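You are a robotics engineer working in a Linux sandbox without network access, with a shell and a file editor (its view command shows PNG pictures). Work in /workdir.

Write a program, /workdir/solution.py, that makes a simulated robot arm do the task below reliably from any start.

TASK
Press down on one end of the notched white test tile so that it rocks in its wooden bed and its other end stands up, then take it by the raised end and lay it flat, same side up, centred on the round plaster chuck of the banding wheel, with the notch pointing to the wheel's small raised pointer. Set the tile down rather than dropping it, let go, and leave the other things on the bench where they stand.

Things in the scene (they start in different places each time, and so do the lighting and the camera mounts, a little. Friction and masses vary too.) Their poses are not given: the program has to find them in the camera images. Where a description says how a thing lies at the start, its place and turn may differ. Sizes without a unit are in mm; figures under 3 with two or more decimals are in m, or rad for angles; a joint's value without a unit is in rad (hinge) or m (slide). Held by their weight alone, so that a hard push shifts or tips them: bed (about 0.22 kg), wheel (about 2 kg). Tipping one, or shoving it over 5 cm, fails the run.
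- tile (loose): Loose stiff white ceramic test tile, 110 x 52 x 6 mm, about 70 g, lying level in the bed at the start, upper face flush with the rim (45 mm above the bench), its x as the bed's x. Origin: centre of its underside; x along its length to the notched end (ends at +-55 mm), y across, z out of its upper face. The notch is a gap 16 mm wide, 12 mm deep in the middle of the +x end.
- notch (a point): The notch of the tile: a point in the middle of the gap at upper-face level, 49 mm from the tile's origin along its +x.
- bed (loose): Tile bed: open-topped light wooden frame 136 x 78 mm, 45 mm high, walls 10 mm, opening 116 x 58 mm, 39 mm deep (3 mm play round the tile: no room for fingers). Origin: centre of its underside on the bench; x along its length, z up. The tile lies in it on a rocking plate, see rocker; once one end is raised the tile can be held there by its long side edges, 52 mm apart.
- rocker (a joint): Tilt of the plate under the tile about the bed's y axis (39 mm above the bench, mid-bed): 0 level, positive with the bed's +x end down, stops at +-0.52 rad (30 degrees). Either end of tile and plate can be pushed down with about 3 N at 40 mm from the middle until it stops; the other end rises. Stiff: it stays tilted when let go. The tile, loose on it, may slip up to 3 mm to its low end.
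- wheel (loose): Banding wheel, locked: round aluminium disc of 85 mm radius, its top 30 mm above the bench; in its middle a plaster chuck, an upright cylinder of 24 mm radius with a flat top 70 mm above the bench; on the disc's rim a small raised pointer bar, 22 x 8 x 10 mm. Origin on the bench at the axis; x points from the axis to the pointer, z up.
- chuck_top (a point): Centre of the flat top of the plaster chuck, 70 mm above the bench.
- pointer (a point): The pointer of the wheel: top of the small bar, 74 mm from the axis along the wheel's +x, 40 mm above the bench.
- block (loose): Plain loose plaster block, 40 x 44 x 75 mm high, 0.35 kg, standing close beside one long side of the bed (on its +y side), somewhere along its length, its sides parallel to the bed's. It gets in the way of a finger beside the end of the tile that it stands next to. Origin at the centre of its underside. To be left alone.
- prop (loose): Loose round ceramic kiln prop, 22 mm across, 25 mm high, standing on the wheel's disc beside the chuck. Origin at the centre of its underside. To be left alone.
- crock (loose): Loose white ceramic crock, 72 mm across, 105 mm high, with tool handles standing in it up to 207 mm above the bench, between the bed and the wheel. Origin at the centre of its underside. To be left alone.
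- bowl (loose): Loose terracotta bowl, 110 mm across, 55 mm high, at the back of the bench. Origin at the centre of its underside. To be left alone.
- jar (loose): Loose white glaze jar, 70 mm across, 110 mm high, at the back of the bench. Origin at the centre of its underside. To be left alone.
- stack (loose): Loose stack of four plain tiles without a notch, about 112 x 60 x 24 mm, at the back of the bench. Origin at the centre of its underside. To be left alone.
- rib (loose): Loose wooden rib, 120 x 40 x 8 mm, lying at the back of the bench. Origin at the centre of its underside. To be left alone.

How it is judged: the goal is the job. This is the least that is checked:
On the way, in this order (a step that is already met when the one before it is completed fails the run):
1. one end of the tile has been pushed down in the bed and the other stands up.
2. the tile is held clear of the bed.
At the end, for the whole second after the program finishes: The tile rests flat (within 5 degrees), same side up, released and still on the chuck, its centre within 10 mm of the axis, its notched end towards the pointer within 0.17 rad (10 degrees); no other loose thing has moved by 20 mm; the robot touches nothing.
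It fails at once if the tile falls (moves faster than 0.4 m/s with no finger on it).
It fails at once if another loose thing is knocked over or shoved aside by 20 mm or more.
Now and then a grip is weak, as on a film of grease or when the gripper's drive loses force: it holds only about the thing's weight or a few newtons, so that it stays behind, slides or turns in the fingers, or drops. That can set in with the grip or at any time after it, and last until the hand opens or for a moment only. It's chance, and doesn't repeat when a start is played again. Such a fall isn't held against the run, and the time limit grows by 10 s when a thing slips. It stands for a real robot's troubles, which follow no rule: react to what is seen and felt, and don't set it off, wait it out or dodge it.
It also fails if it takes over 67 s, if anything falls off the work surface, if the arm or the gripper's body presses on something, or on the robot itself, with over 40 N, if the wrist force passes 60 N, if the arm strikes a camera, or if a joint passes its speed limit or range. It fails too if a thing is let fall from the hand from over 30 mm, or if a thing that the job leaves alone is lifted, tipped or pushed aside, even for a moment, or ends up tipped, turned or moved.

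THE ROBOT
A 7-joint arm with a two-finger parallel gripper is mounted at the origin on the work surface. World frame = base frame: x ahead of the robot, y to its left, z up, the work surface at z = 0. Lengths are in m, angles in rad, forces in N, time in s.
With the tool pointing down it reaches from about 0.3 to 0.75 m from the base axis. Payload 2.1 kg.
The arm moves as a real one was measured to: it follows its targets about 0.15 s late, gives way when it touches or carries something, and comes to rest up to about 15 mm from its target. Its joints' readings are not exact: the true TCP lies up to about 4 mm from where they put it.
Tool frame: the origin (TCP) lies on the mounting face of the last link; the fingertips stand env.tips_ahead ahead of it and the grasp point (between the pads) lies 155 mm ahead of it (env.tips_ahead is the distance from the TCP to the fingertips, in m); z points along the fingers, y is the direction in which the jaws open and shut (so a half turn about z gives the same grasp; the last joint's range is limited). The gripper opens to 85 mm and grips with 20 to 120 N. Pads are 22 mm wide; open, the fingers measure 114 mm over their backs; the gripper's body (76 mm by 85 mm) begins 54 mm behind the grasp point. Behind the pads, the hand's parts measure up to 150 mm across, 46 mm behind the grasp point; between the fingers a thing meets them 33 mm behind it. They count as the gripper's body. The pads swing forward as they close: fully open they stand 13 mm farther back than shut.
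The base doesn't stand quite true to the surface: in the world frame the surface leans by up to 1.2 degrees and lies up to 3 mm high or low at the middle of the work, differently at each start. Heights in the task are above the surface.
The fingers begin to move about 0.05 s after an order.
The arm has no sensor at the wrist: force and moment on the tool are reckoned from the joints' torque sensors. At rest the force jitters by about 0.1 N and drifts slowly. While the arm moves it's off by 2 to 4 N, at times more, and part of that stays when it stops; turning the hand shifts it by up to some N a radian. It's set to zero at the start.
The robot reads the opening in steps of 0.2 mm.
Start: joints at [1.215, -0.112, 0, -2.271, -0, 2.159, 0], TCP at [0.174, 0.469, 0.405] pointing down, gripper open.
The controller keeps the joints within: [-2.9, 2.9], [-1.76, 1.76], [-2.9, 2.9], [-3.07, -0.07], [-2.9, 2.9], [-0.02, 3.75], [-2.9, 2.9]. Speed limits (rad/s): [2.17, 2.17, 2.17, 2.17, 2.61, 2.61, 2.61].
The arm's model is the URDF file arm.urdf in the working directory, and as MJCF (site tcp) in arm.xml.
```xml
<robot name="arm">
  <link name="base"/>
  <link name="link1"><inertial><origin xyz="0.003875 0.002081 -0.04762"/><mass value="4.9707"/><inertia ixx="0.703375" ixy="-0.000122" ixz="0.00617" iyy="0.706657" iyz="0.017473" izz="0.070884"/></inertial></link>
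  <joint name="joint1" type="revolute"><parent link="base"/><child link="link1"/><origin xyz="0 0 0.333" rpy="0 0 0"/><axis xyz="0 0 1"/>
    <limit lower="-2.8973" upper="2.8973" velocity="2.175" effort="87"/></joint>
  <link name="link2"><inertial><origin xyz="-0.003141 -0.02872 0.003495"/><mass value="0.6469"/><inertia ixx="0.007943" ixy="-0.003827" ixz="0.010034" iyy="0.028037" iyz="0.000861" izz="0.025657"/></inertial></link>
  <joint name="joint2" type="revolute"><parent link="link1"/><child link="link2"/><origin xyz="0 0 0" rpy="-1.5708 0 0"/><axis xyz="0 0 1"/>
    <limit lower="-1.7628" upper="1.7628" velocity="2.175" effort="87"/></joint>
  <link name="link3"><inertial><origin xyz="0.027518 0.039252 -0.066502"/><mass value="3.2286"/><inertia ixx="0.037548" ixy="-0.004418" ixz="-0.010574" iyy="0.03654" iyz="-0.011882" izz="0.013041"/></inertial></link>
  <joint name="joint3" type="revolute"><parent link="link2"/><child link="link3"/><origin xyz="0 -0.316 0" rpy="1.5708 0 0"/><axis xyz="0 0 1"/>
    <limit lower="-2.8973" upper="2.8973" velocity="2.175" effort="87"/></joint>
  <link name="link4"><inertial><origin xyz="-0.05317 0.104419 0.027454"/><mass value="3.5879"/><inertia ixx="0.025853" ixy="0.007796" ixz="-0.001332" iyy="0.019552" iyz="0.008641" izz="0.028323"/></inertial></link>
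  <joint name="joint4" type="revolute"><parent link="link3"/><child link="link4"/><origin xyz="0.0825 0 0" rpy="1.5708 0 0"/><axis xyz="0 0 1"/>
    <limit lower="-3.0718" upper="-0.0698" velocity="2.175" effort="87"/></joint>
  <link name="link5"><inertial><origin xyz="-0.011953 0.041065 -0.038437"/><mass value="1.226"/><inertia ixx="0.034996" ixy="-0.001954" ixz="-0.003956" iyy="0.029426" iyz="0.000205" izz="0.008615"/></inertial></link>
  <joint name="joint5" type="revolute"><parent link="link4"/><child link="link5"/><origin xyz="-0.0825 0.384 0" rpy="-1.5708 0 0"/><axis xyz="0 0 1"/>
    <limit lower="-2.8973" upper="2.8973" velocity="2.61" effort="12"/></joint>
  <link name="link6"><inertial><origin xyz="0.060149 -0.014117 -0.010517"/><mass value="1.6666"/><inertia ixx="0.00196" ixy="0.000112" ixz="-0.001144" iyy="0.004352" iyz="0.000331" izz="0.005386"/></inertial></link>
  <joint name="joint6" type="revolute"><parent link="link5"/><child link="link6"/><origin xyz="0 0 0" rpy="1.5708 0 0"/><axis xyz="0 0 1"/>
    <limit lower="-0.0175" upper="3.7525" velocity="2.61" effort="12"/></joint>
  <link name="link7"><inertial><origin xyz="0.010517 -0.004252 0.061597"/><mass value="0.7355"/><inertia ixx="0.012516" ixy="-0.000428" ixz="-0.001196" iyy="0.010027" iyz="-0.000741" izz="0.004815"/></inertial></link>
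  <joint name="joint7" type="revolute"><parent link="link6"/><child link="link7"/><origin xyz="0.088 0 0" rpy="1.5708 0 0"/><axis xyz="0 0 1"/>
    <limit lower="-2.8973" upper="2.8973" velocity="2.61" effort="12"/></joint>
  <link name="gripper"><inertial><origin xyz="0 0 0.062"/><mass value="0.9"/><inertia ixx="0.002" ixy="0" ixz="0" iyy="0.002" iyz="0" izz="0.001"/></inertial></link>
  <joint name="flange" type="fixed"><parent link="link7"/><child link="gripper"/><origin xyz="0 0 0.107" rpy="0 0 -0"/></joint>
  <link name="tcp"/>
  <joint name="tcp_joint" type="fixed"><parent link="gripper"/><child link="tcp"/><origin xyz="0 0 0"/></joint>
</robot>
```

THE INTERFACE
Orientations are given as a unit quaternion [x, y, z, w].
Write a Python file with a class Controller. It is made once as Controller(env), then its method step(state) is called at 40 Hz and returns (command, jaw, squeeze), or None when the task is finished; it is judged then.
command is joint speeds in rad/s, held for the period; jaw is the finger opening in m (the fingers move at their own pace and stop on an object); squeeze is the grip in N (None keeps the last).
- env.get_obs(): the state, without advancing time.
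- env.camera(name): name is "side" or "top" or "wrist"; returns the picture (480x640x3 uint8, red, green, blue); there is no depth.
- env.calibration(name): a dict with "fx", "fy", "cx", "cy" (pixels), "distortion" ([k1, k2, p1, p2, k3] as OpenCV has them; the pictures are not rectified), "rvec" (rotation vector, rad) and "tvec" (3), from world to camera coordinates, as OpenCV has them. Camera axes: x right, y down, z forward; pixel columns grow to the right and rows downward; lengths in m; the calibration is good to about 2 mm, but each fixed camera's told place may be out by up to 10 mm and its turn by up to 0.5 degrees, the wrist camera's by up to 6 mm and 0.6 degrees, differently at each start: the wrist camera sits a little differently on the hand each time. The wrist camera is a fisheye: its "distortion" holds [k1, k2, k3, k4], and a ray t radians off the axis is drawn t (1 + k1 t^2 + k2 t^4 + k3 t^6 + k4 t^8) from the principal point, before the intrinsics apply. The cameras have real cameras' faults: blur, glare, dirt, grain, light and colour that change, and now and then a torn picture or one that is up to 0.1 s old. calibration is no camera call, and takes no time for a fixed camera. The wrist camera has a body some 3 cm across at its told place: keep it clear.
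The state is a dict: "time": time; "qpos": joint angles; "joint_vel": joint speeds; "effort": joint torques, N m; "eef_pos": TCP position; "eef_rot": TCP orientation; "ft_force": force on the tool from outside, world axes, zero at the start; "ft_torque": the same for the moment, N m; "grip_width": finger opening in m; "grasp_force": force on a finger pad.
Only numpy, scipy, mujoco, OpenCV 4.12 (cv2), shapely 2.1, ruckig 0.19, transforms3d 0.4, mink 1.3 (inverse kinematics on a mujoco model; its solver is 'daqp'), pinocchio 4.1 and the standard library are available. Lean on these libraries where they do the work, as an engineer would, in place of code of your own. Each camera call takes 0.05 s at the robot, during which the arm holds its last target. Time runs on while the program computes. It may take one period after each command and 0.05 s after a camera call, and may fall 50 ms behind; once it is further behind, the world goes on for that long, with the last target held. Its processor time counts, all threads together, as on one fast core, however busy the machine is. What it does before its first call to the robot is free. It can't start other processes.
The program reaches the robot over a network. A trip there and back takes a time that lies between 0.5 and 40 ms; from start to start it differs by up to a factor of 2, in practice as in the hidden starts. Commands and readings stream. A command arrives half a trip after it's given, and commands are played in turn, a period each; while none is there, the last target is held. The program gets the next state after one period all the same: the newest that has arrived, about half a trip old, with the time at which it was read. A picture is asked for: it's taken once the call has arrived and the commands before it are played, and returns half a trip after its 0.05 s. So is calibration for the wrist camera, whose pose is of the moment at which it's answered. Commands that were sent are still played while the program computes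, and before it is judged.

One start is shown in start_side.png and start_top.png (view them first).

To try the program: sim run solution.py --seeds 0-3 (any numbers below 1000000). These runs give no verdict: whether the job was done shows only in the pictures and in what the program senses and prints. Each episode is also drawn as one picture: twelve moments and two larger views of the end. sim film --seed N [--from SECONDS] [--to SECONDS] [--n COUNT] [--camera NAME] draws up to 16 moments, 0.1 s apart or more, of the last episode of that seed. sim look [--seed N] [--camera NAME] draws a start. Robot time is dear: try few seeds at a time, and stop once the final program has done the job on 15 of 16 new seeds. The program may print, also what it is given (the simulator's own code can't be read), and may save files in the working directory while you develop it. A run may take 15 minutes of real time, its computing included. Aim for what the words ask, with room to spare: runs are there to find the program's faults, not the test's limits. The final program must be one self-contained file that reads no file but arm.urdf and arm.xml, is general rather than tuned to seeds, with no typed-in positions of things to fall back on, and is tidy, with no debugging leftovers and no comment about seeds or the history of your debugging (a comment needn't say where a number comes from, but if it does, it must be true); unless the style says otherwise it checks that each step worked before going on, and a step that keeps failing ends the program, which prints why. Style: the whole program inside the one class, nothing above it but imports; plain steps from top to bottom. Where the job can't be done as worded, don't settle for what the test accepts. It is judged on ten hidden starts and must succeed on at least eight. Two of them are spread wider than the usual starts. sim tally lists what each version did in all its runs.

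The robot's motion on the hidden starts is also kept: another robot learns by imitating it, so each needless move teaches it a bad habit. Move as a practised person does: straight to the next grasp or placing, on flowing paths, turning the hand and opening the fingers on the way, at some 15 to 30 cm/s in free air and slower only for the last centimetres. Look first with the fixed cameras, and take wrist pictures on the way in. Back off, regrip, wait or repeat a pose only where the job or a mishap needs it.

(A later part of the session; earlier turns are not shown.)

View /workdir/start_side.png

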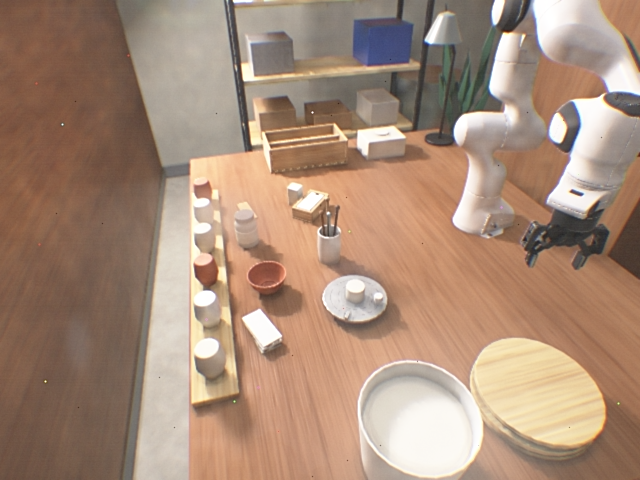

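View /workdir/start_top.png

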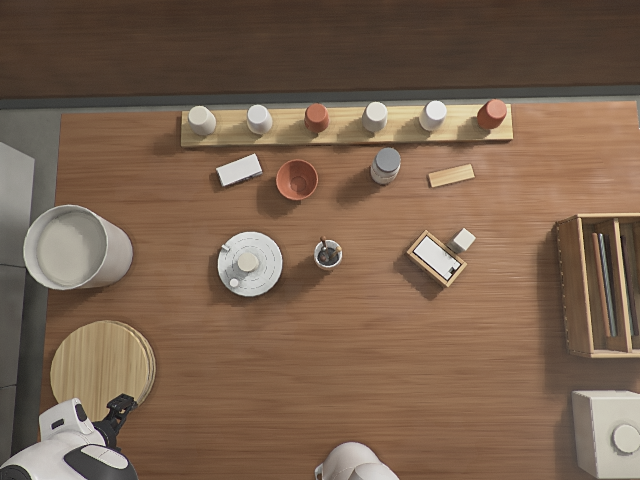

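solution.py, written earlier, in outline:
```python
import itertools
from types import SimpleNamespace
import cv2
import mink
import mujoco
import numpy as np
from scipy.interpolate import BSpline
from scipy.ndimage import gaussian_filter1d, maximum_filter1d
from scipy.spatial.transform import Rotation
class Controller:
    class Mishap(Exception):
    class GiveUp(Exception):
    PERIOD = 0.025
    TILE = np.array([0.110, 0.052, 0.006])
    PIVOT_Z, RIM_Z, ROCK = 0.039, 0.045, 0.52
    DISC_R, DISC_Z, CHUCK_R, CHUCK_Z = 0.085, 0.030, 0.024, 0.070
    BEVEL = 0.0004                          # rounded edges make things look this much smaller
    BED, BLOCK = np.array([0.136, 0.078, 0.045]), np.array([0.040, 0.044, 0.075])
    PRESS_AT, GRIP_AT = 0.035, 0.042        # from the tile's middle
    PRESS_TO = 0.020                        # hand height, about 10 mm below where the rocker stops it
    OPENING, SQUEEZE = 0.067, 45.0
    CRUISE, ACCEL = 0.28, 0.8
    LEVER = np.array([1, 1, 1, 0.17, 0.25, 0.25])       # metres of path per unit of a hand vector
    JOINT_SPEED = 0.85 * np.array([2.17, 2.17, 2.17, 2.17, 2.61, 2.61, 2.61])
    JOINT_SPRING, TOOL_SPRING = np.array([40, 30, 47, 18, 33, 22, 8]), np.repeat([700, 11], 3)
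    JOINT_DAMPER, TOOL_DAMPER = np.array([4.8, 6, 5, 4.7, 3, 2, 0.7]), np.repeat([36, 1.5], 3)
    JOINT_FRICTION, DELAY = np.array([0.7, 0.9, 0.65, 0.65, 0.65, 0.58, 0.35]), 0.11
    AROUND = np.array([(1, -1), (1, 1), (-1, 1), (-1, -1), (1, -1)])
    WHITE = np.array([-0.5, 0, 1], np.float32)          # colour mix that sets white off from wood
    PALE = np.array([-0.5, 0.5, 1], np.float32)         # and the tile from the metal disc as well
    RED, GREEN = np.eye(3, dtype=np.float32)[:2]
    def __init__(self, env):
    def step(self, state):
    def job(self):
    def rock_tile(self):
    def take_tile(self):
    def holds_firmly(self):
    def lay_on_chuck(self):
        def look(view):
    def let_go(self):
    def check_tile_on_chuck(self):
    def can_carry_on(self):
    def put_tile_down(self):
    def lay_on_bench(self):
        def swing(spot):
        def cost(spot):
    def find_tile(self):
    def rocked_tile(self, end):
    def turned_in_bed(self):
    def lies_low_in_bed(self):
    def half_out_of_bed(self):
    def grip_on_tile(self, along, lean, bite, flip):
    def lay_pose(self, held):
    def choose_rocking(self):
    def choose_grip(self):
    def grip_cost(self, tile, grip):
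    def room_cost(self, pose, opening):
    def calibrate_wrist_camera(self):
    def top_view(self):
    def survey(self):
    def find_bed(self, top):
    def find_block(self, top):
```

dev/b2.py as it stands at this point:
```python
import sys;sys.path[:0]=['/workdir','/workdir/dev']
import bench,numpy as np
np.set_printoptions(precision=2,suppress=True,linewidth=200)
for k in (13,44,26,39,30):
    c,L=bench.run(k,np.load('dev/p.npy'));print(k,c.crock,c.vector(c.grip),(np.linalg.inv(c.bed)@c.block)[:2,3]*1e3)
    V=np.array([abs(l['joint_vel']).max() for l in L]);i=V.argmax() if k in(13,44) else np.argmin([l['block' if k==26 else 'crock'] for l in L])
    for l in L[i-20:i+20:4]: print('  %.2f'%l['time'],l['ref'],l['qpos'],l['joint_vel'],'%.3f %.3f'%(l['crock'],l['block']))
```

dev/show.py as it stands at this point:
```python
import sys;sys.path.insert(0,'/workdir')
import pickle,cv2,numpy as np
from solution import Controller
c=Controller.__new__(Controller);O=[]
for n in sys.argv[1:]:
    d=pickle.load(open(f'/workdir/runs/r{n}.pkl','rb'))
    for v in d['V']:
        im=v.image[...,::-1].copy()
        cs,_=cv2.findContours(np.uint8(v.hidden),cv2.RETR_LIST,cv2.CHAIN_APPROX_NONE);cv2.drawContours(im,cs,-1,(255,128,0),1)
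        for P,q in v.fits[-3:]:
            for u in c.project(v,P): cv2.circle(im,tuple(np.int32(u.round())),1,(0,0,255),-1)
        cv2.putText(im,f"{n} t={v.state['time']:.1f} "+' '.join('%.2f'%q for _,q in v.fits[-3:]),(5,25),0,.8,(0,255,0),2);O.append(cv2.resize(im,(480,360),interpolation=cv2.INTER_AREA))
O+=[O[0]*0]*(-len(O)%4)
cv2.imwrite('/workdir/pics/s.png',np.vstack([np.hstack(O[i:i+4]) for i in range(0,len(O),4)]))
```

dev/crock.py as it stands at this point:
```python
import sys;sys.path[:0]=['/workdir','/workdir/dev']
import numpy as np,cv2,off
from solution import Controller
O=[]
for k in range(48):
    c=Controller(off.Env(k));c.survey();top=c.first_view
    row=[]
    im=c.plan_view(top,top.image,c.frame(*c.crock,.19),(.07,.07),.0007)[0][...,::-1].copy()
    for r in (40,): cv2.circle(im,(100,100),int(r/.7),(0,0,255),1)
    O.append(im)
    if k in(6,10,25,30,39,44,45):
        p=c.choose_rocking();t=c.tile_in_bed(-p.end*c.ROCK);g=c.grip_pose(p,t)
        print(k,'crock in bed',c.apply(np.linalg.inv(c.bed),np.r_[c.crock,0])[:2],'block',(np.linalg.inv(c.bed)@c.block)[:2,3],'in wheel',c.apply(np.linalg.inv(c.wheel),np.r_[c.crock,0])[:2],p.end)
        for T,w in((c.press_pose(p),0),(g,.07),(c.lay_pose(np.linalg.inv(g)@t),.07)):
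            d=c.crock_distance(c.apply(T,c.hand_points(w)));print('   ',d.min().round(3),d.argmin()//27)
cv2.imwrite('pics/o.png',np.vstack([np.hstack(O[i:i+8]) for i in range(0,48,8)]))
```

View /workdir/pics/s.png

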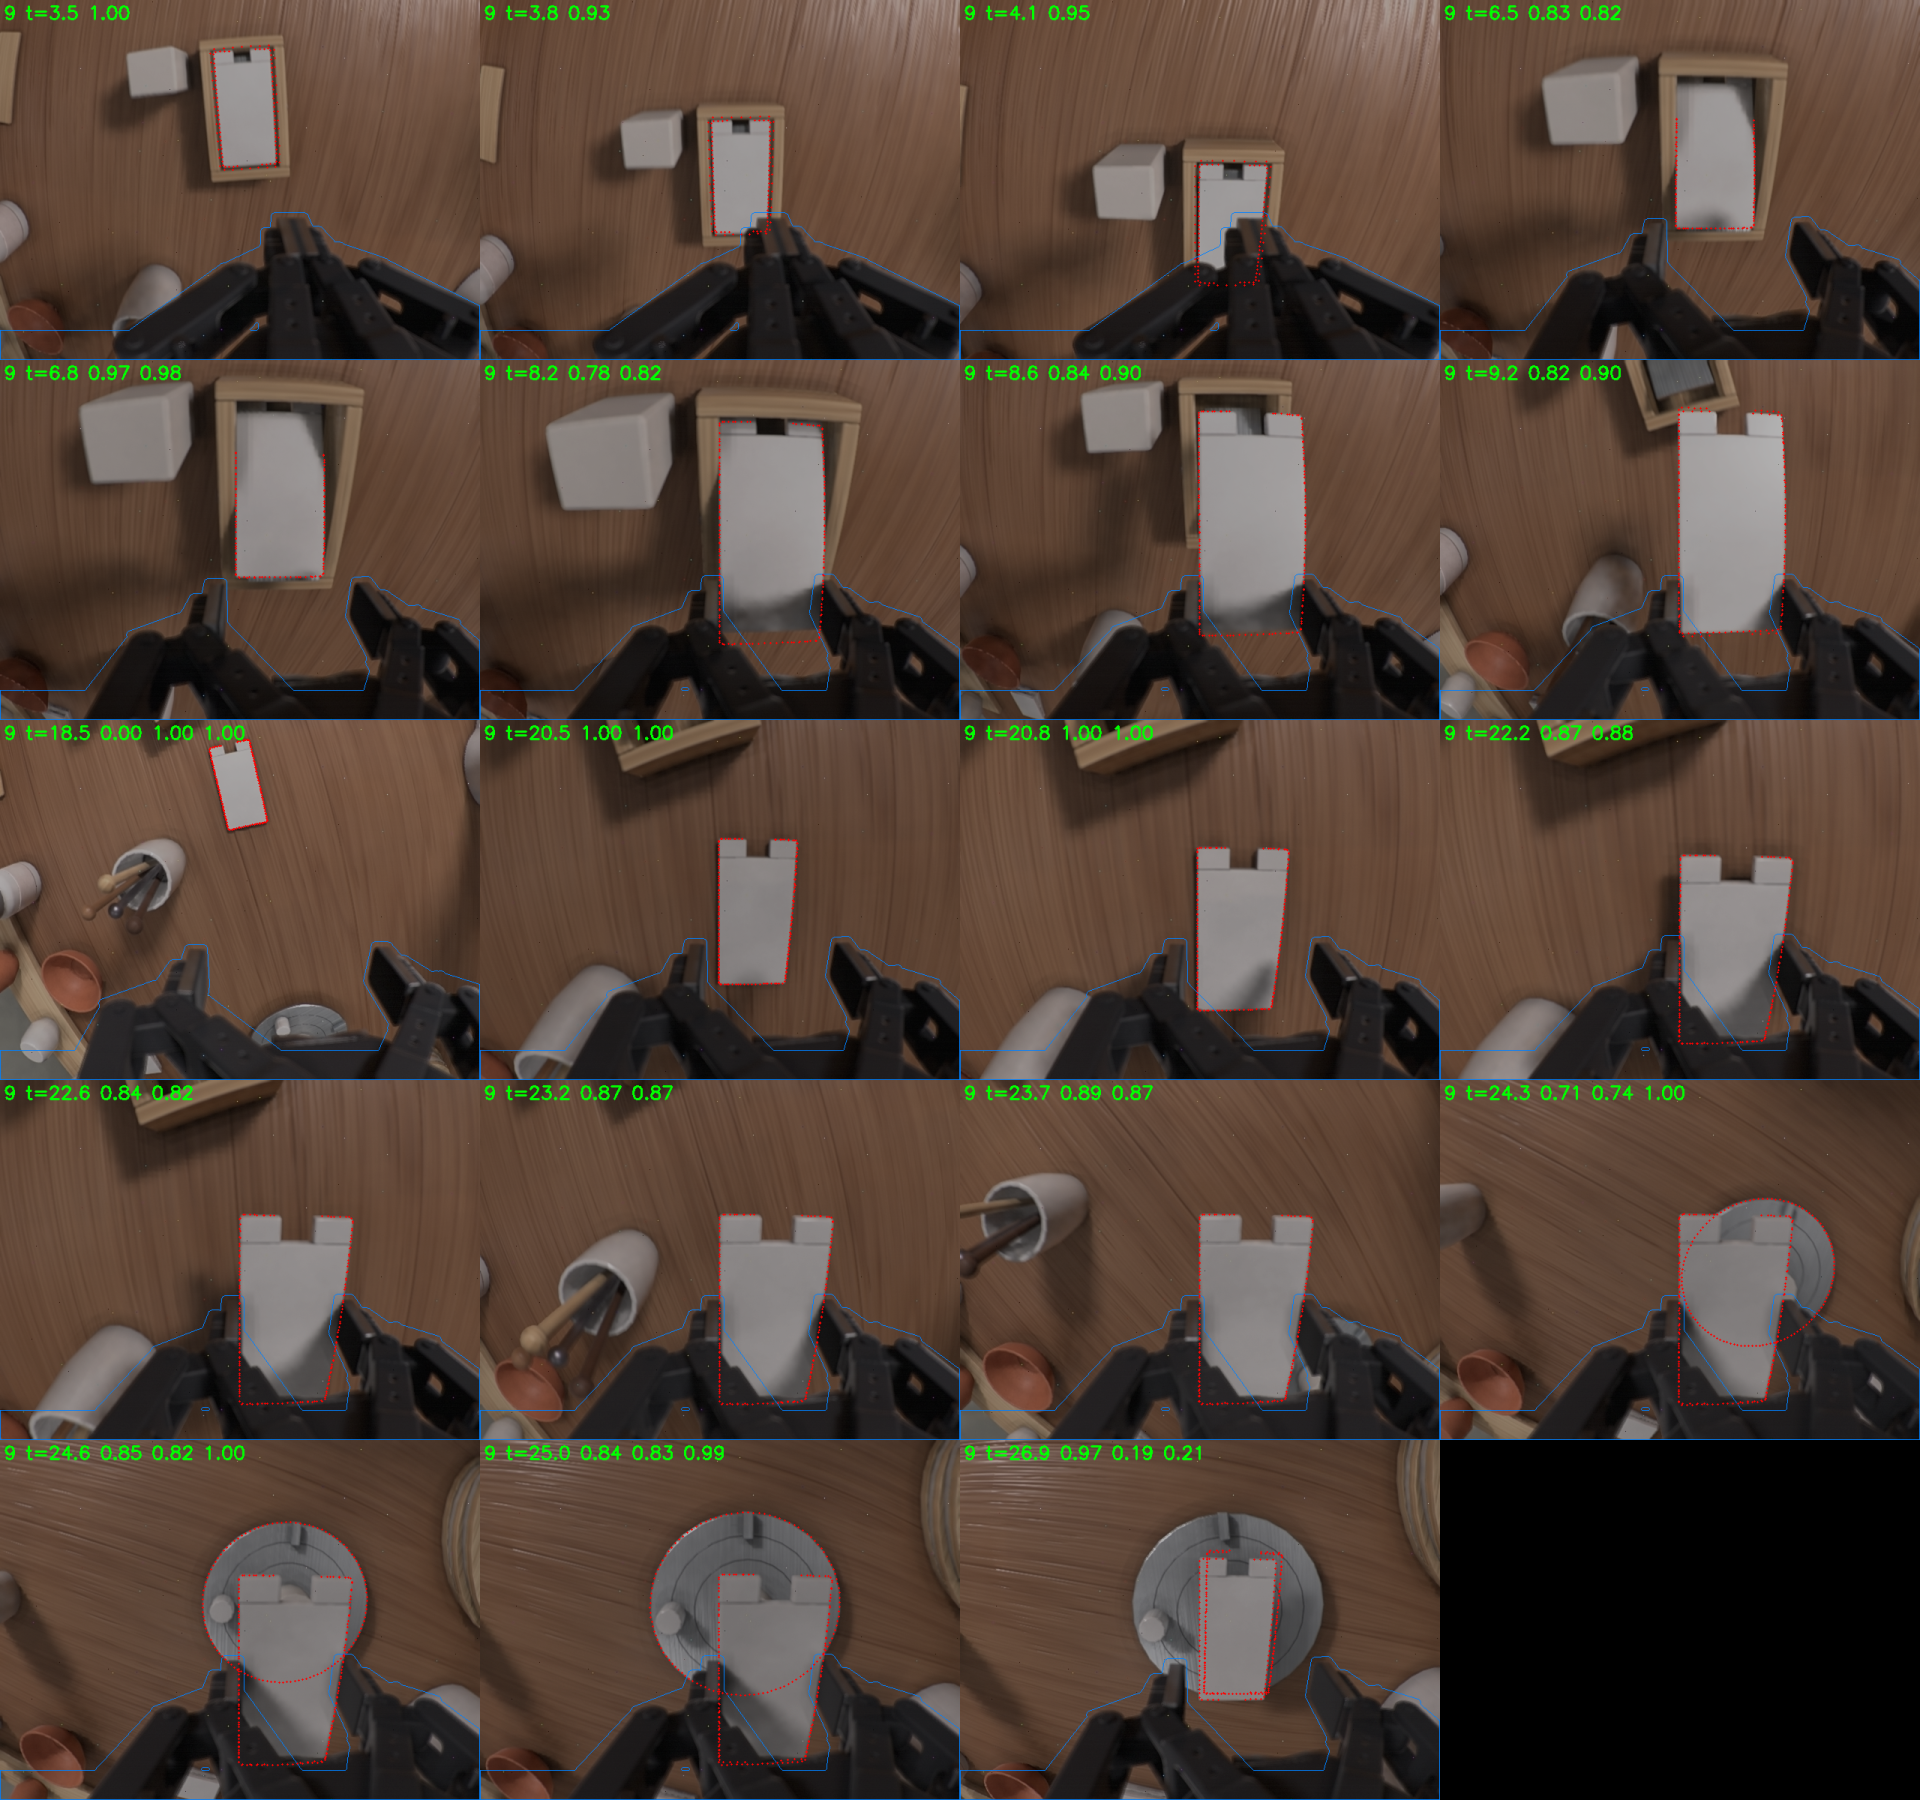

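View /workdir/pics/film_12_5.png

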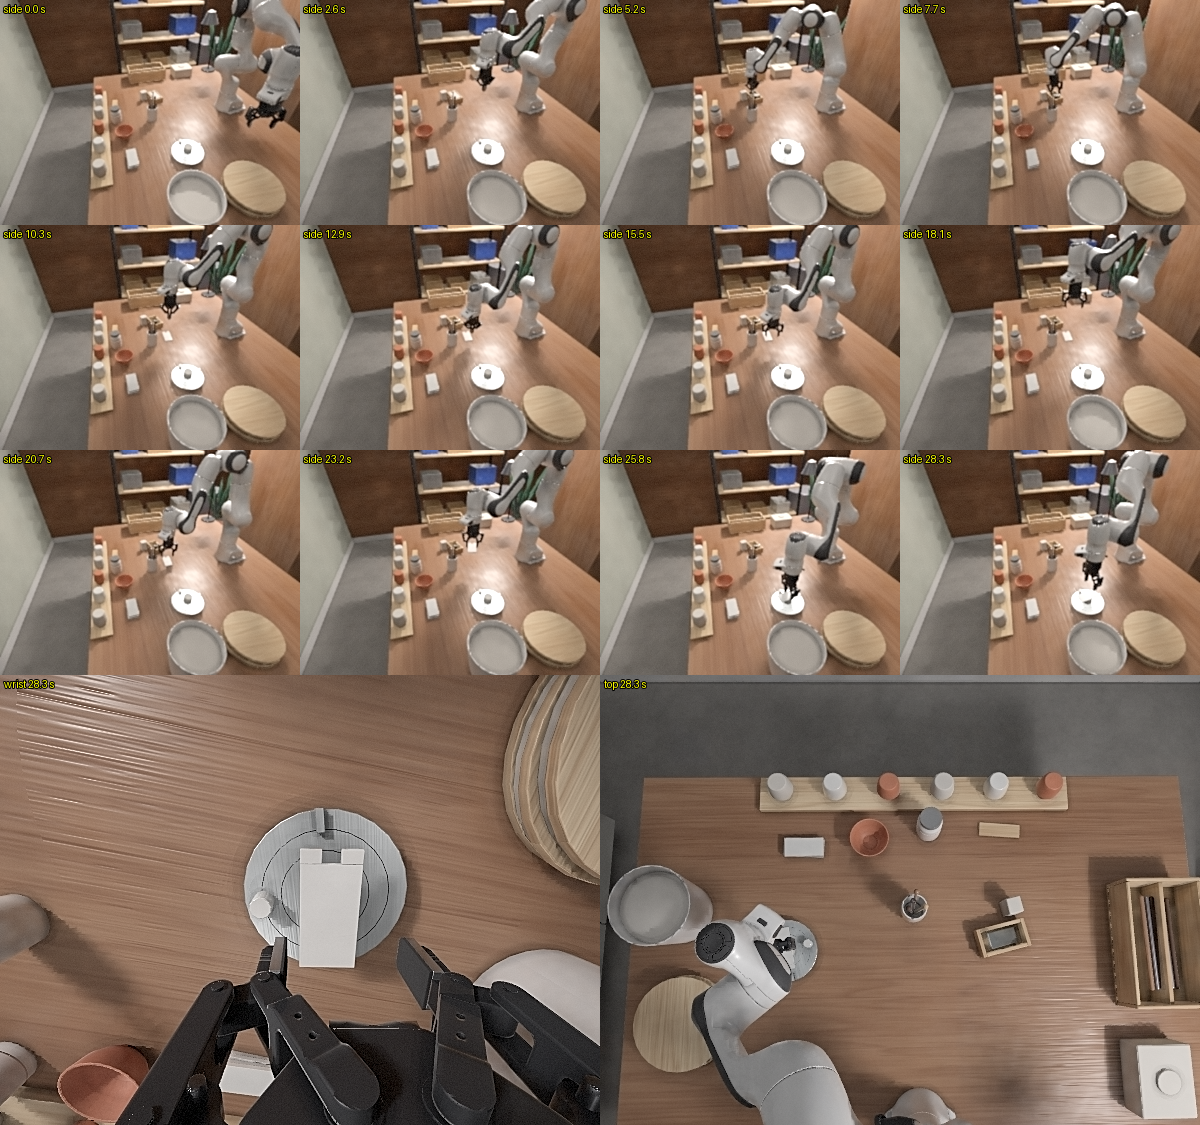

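```bash
cd /workdir; cat > dev/ptr.py <<'E'
import sys;sys.path[:0]=['/workdir','/workdir/dev']
import pickle,cv2,numpy as np,off
from solution import Controller
c=Controller.__new__(Controller);O=[]
def crop(v,W):
    im=c.plan_view(v,v.image,W@c.frame(.074,0,.040),(.022,.022),.0003)[0][...,::-1]
    im=cv2.normalize(im,None,0,255,cv2.NORM_MINMAX).copy()
    for y in(73-13,73+13): cv2.line(im,(0,y),(20,y),(0,0,255));cv2.line(im,(125,y),(146,y),(0,0,255))
    return im
for n in (2,3,4,5,6,7,8,9):
    d=pickle.load(open(f'runs/r{n}.pkl','rb'));yaw=c.vector(d['S']['wheel'])[3]
    for v in d['V']:
        for P,q in v.fits:
            if len(P)==120 and np.ptp(P[:,2])<1e-6 and q>.6:
                W=c.frame(*(P.mean(0)-[0,0,.03]),yaw);u=c.project(v,c.apply(W,np.array([[.074,0,.04]])))
                if c.visible(v,u).all(): im=crop(v,W);cv2.putText(im,str(n),(2,14),0,.5,(0,255,0));O.append(im)
O+=[O[0]*0]*(-len(O)%12)
class K(Controller):
    def find_crock(s,top): s.top=top
import io,contextlib
for k in range(72):
    with contextlib.redirect_stdout(io.StringIO()): s=K(off.Env(k));s.survey()
    im=crop(s.top,s.wheel);cv2.putText(im,str(k),(2,14),0,.5,(0,255,0));O.append(im)
cv2.imwrite('pics/o.png',np.vstack([np.hstack(O[i:i+12]) for i in range(0,len(O),12)]))
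E
python dev/ptr.py
```

View /workdir/pics/o.png

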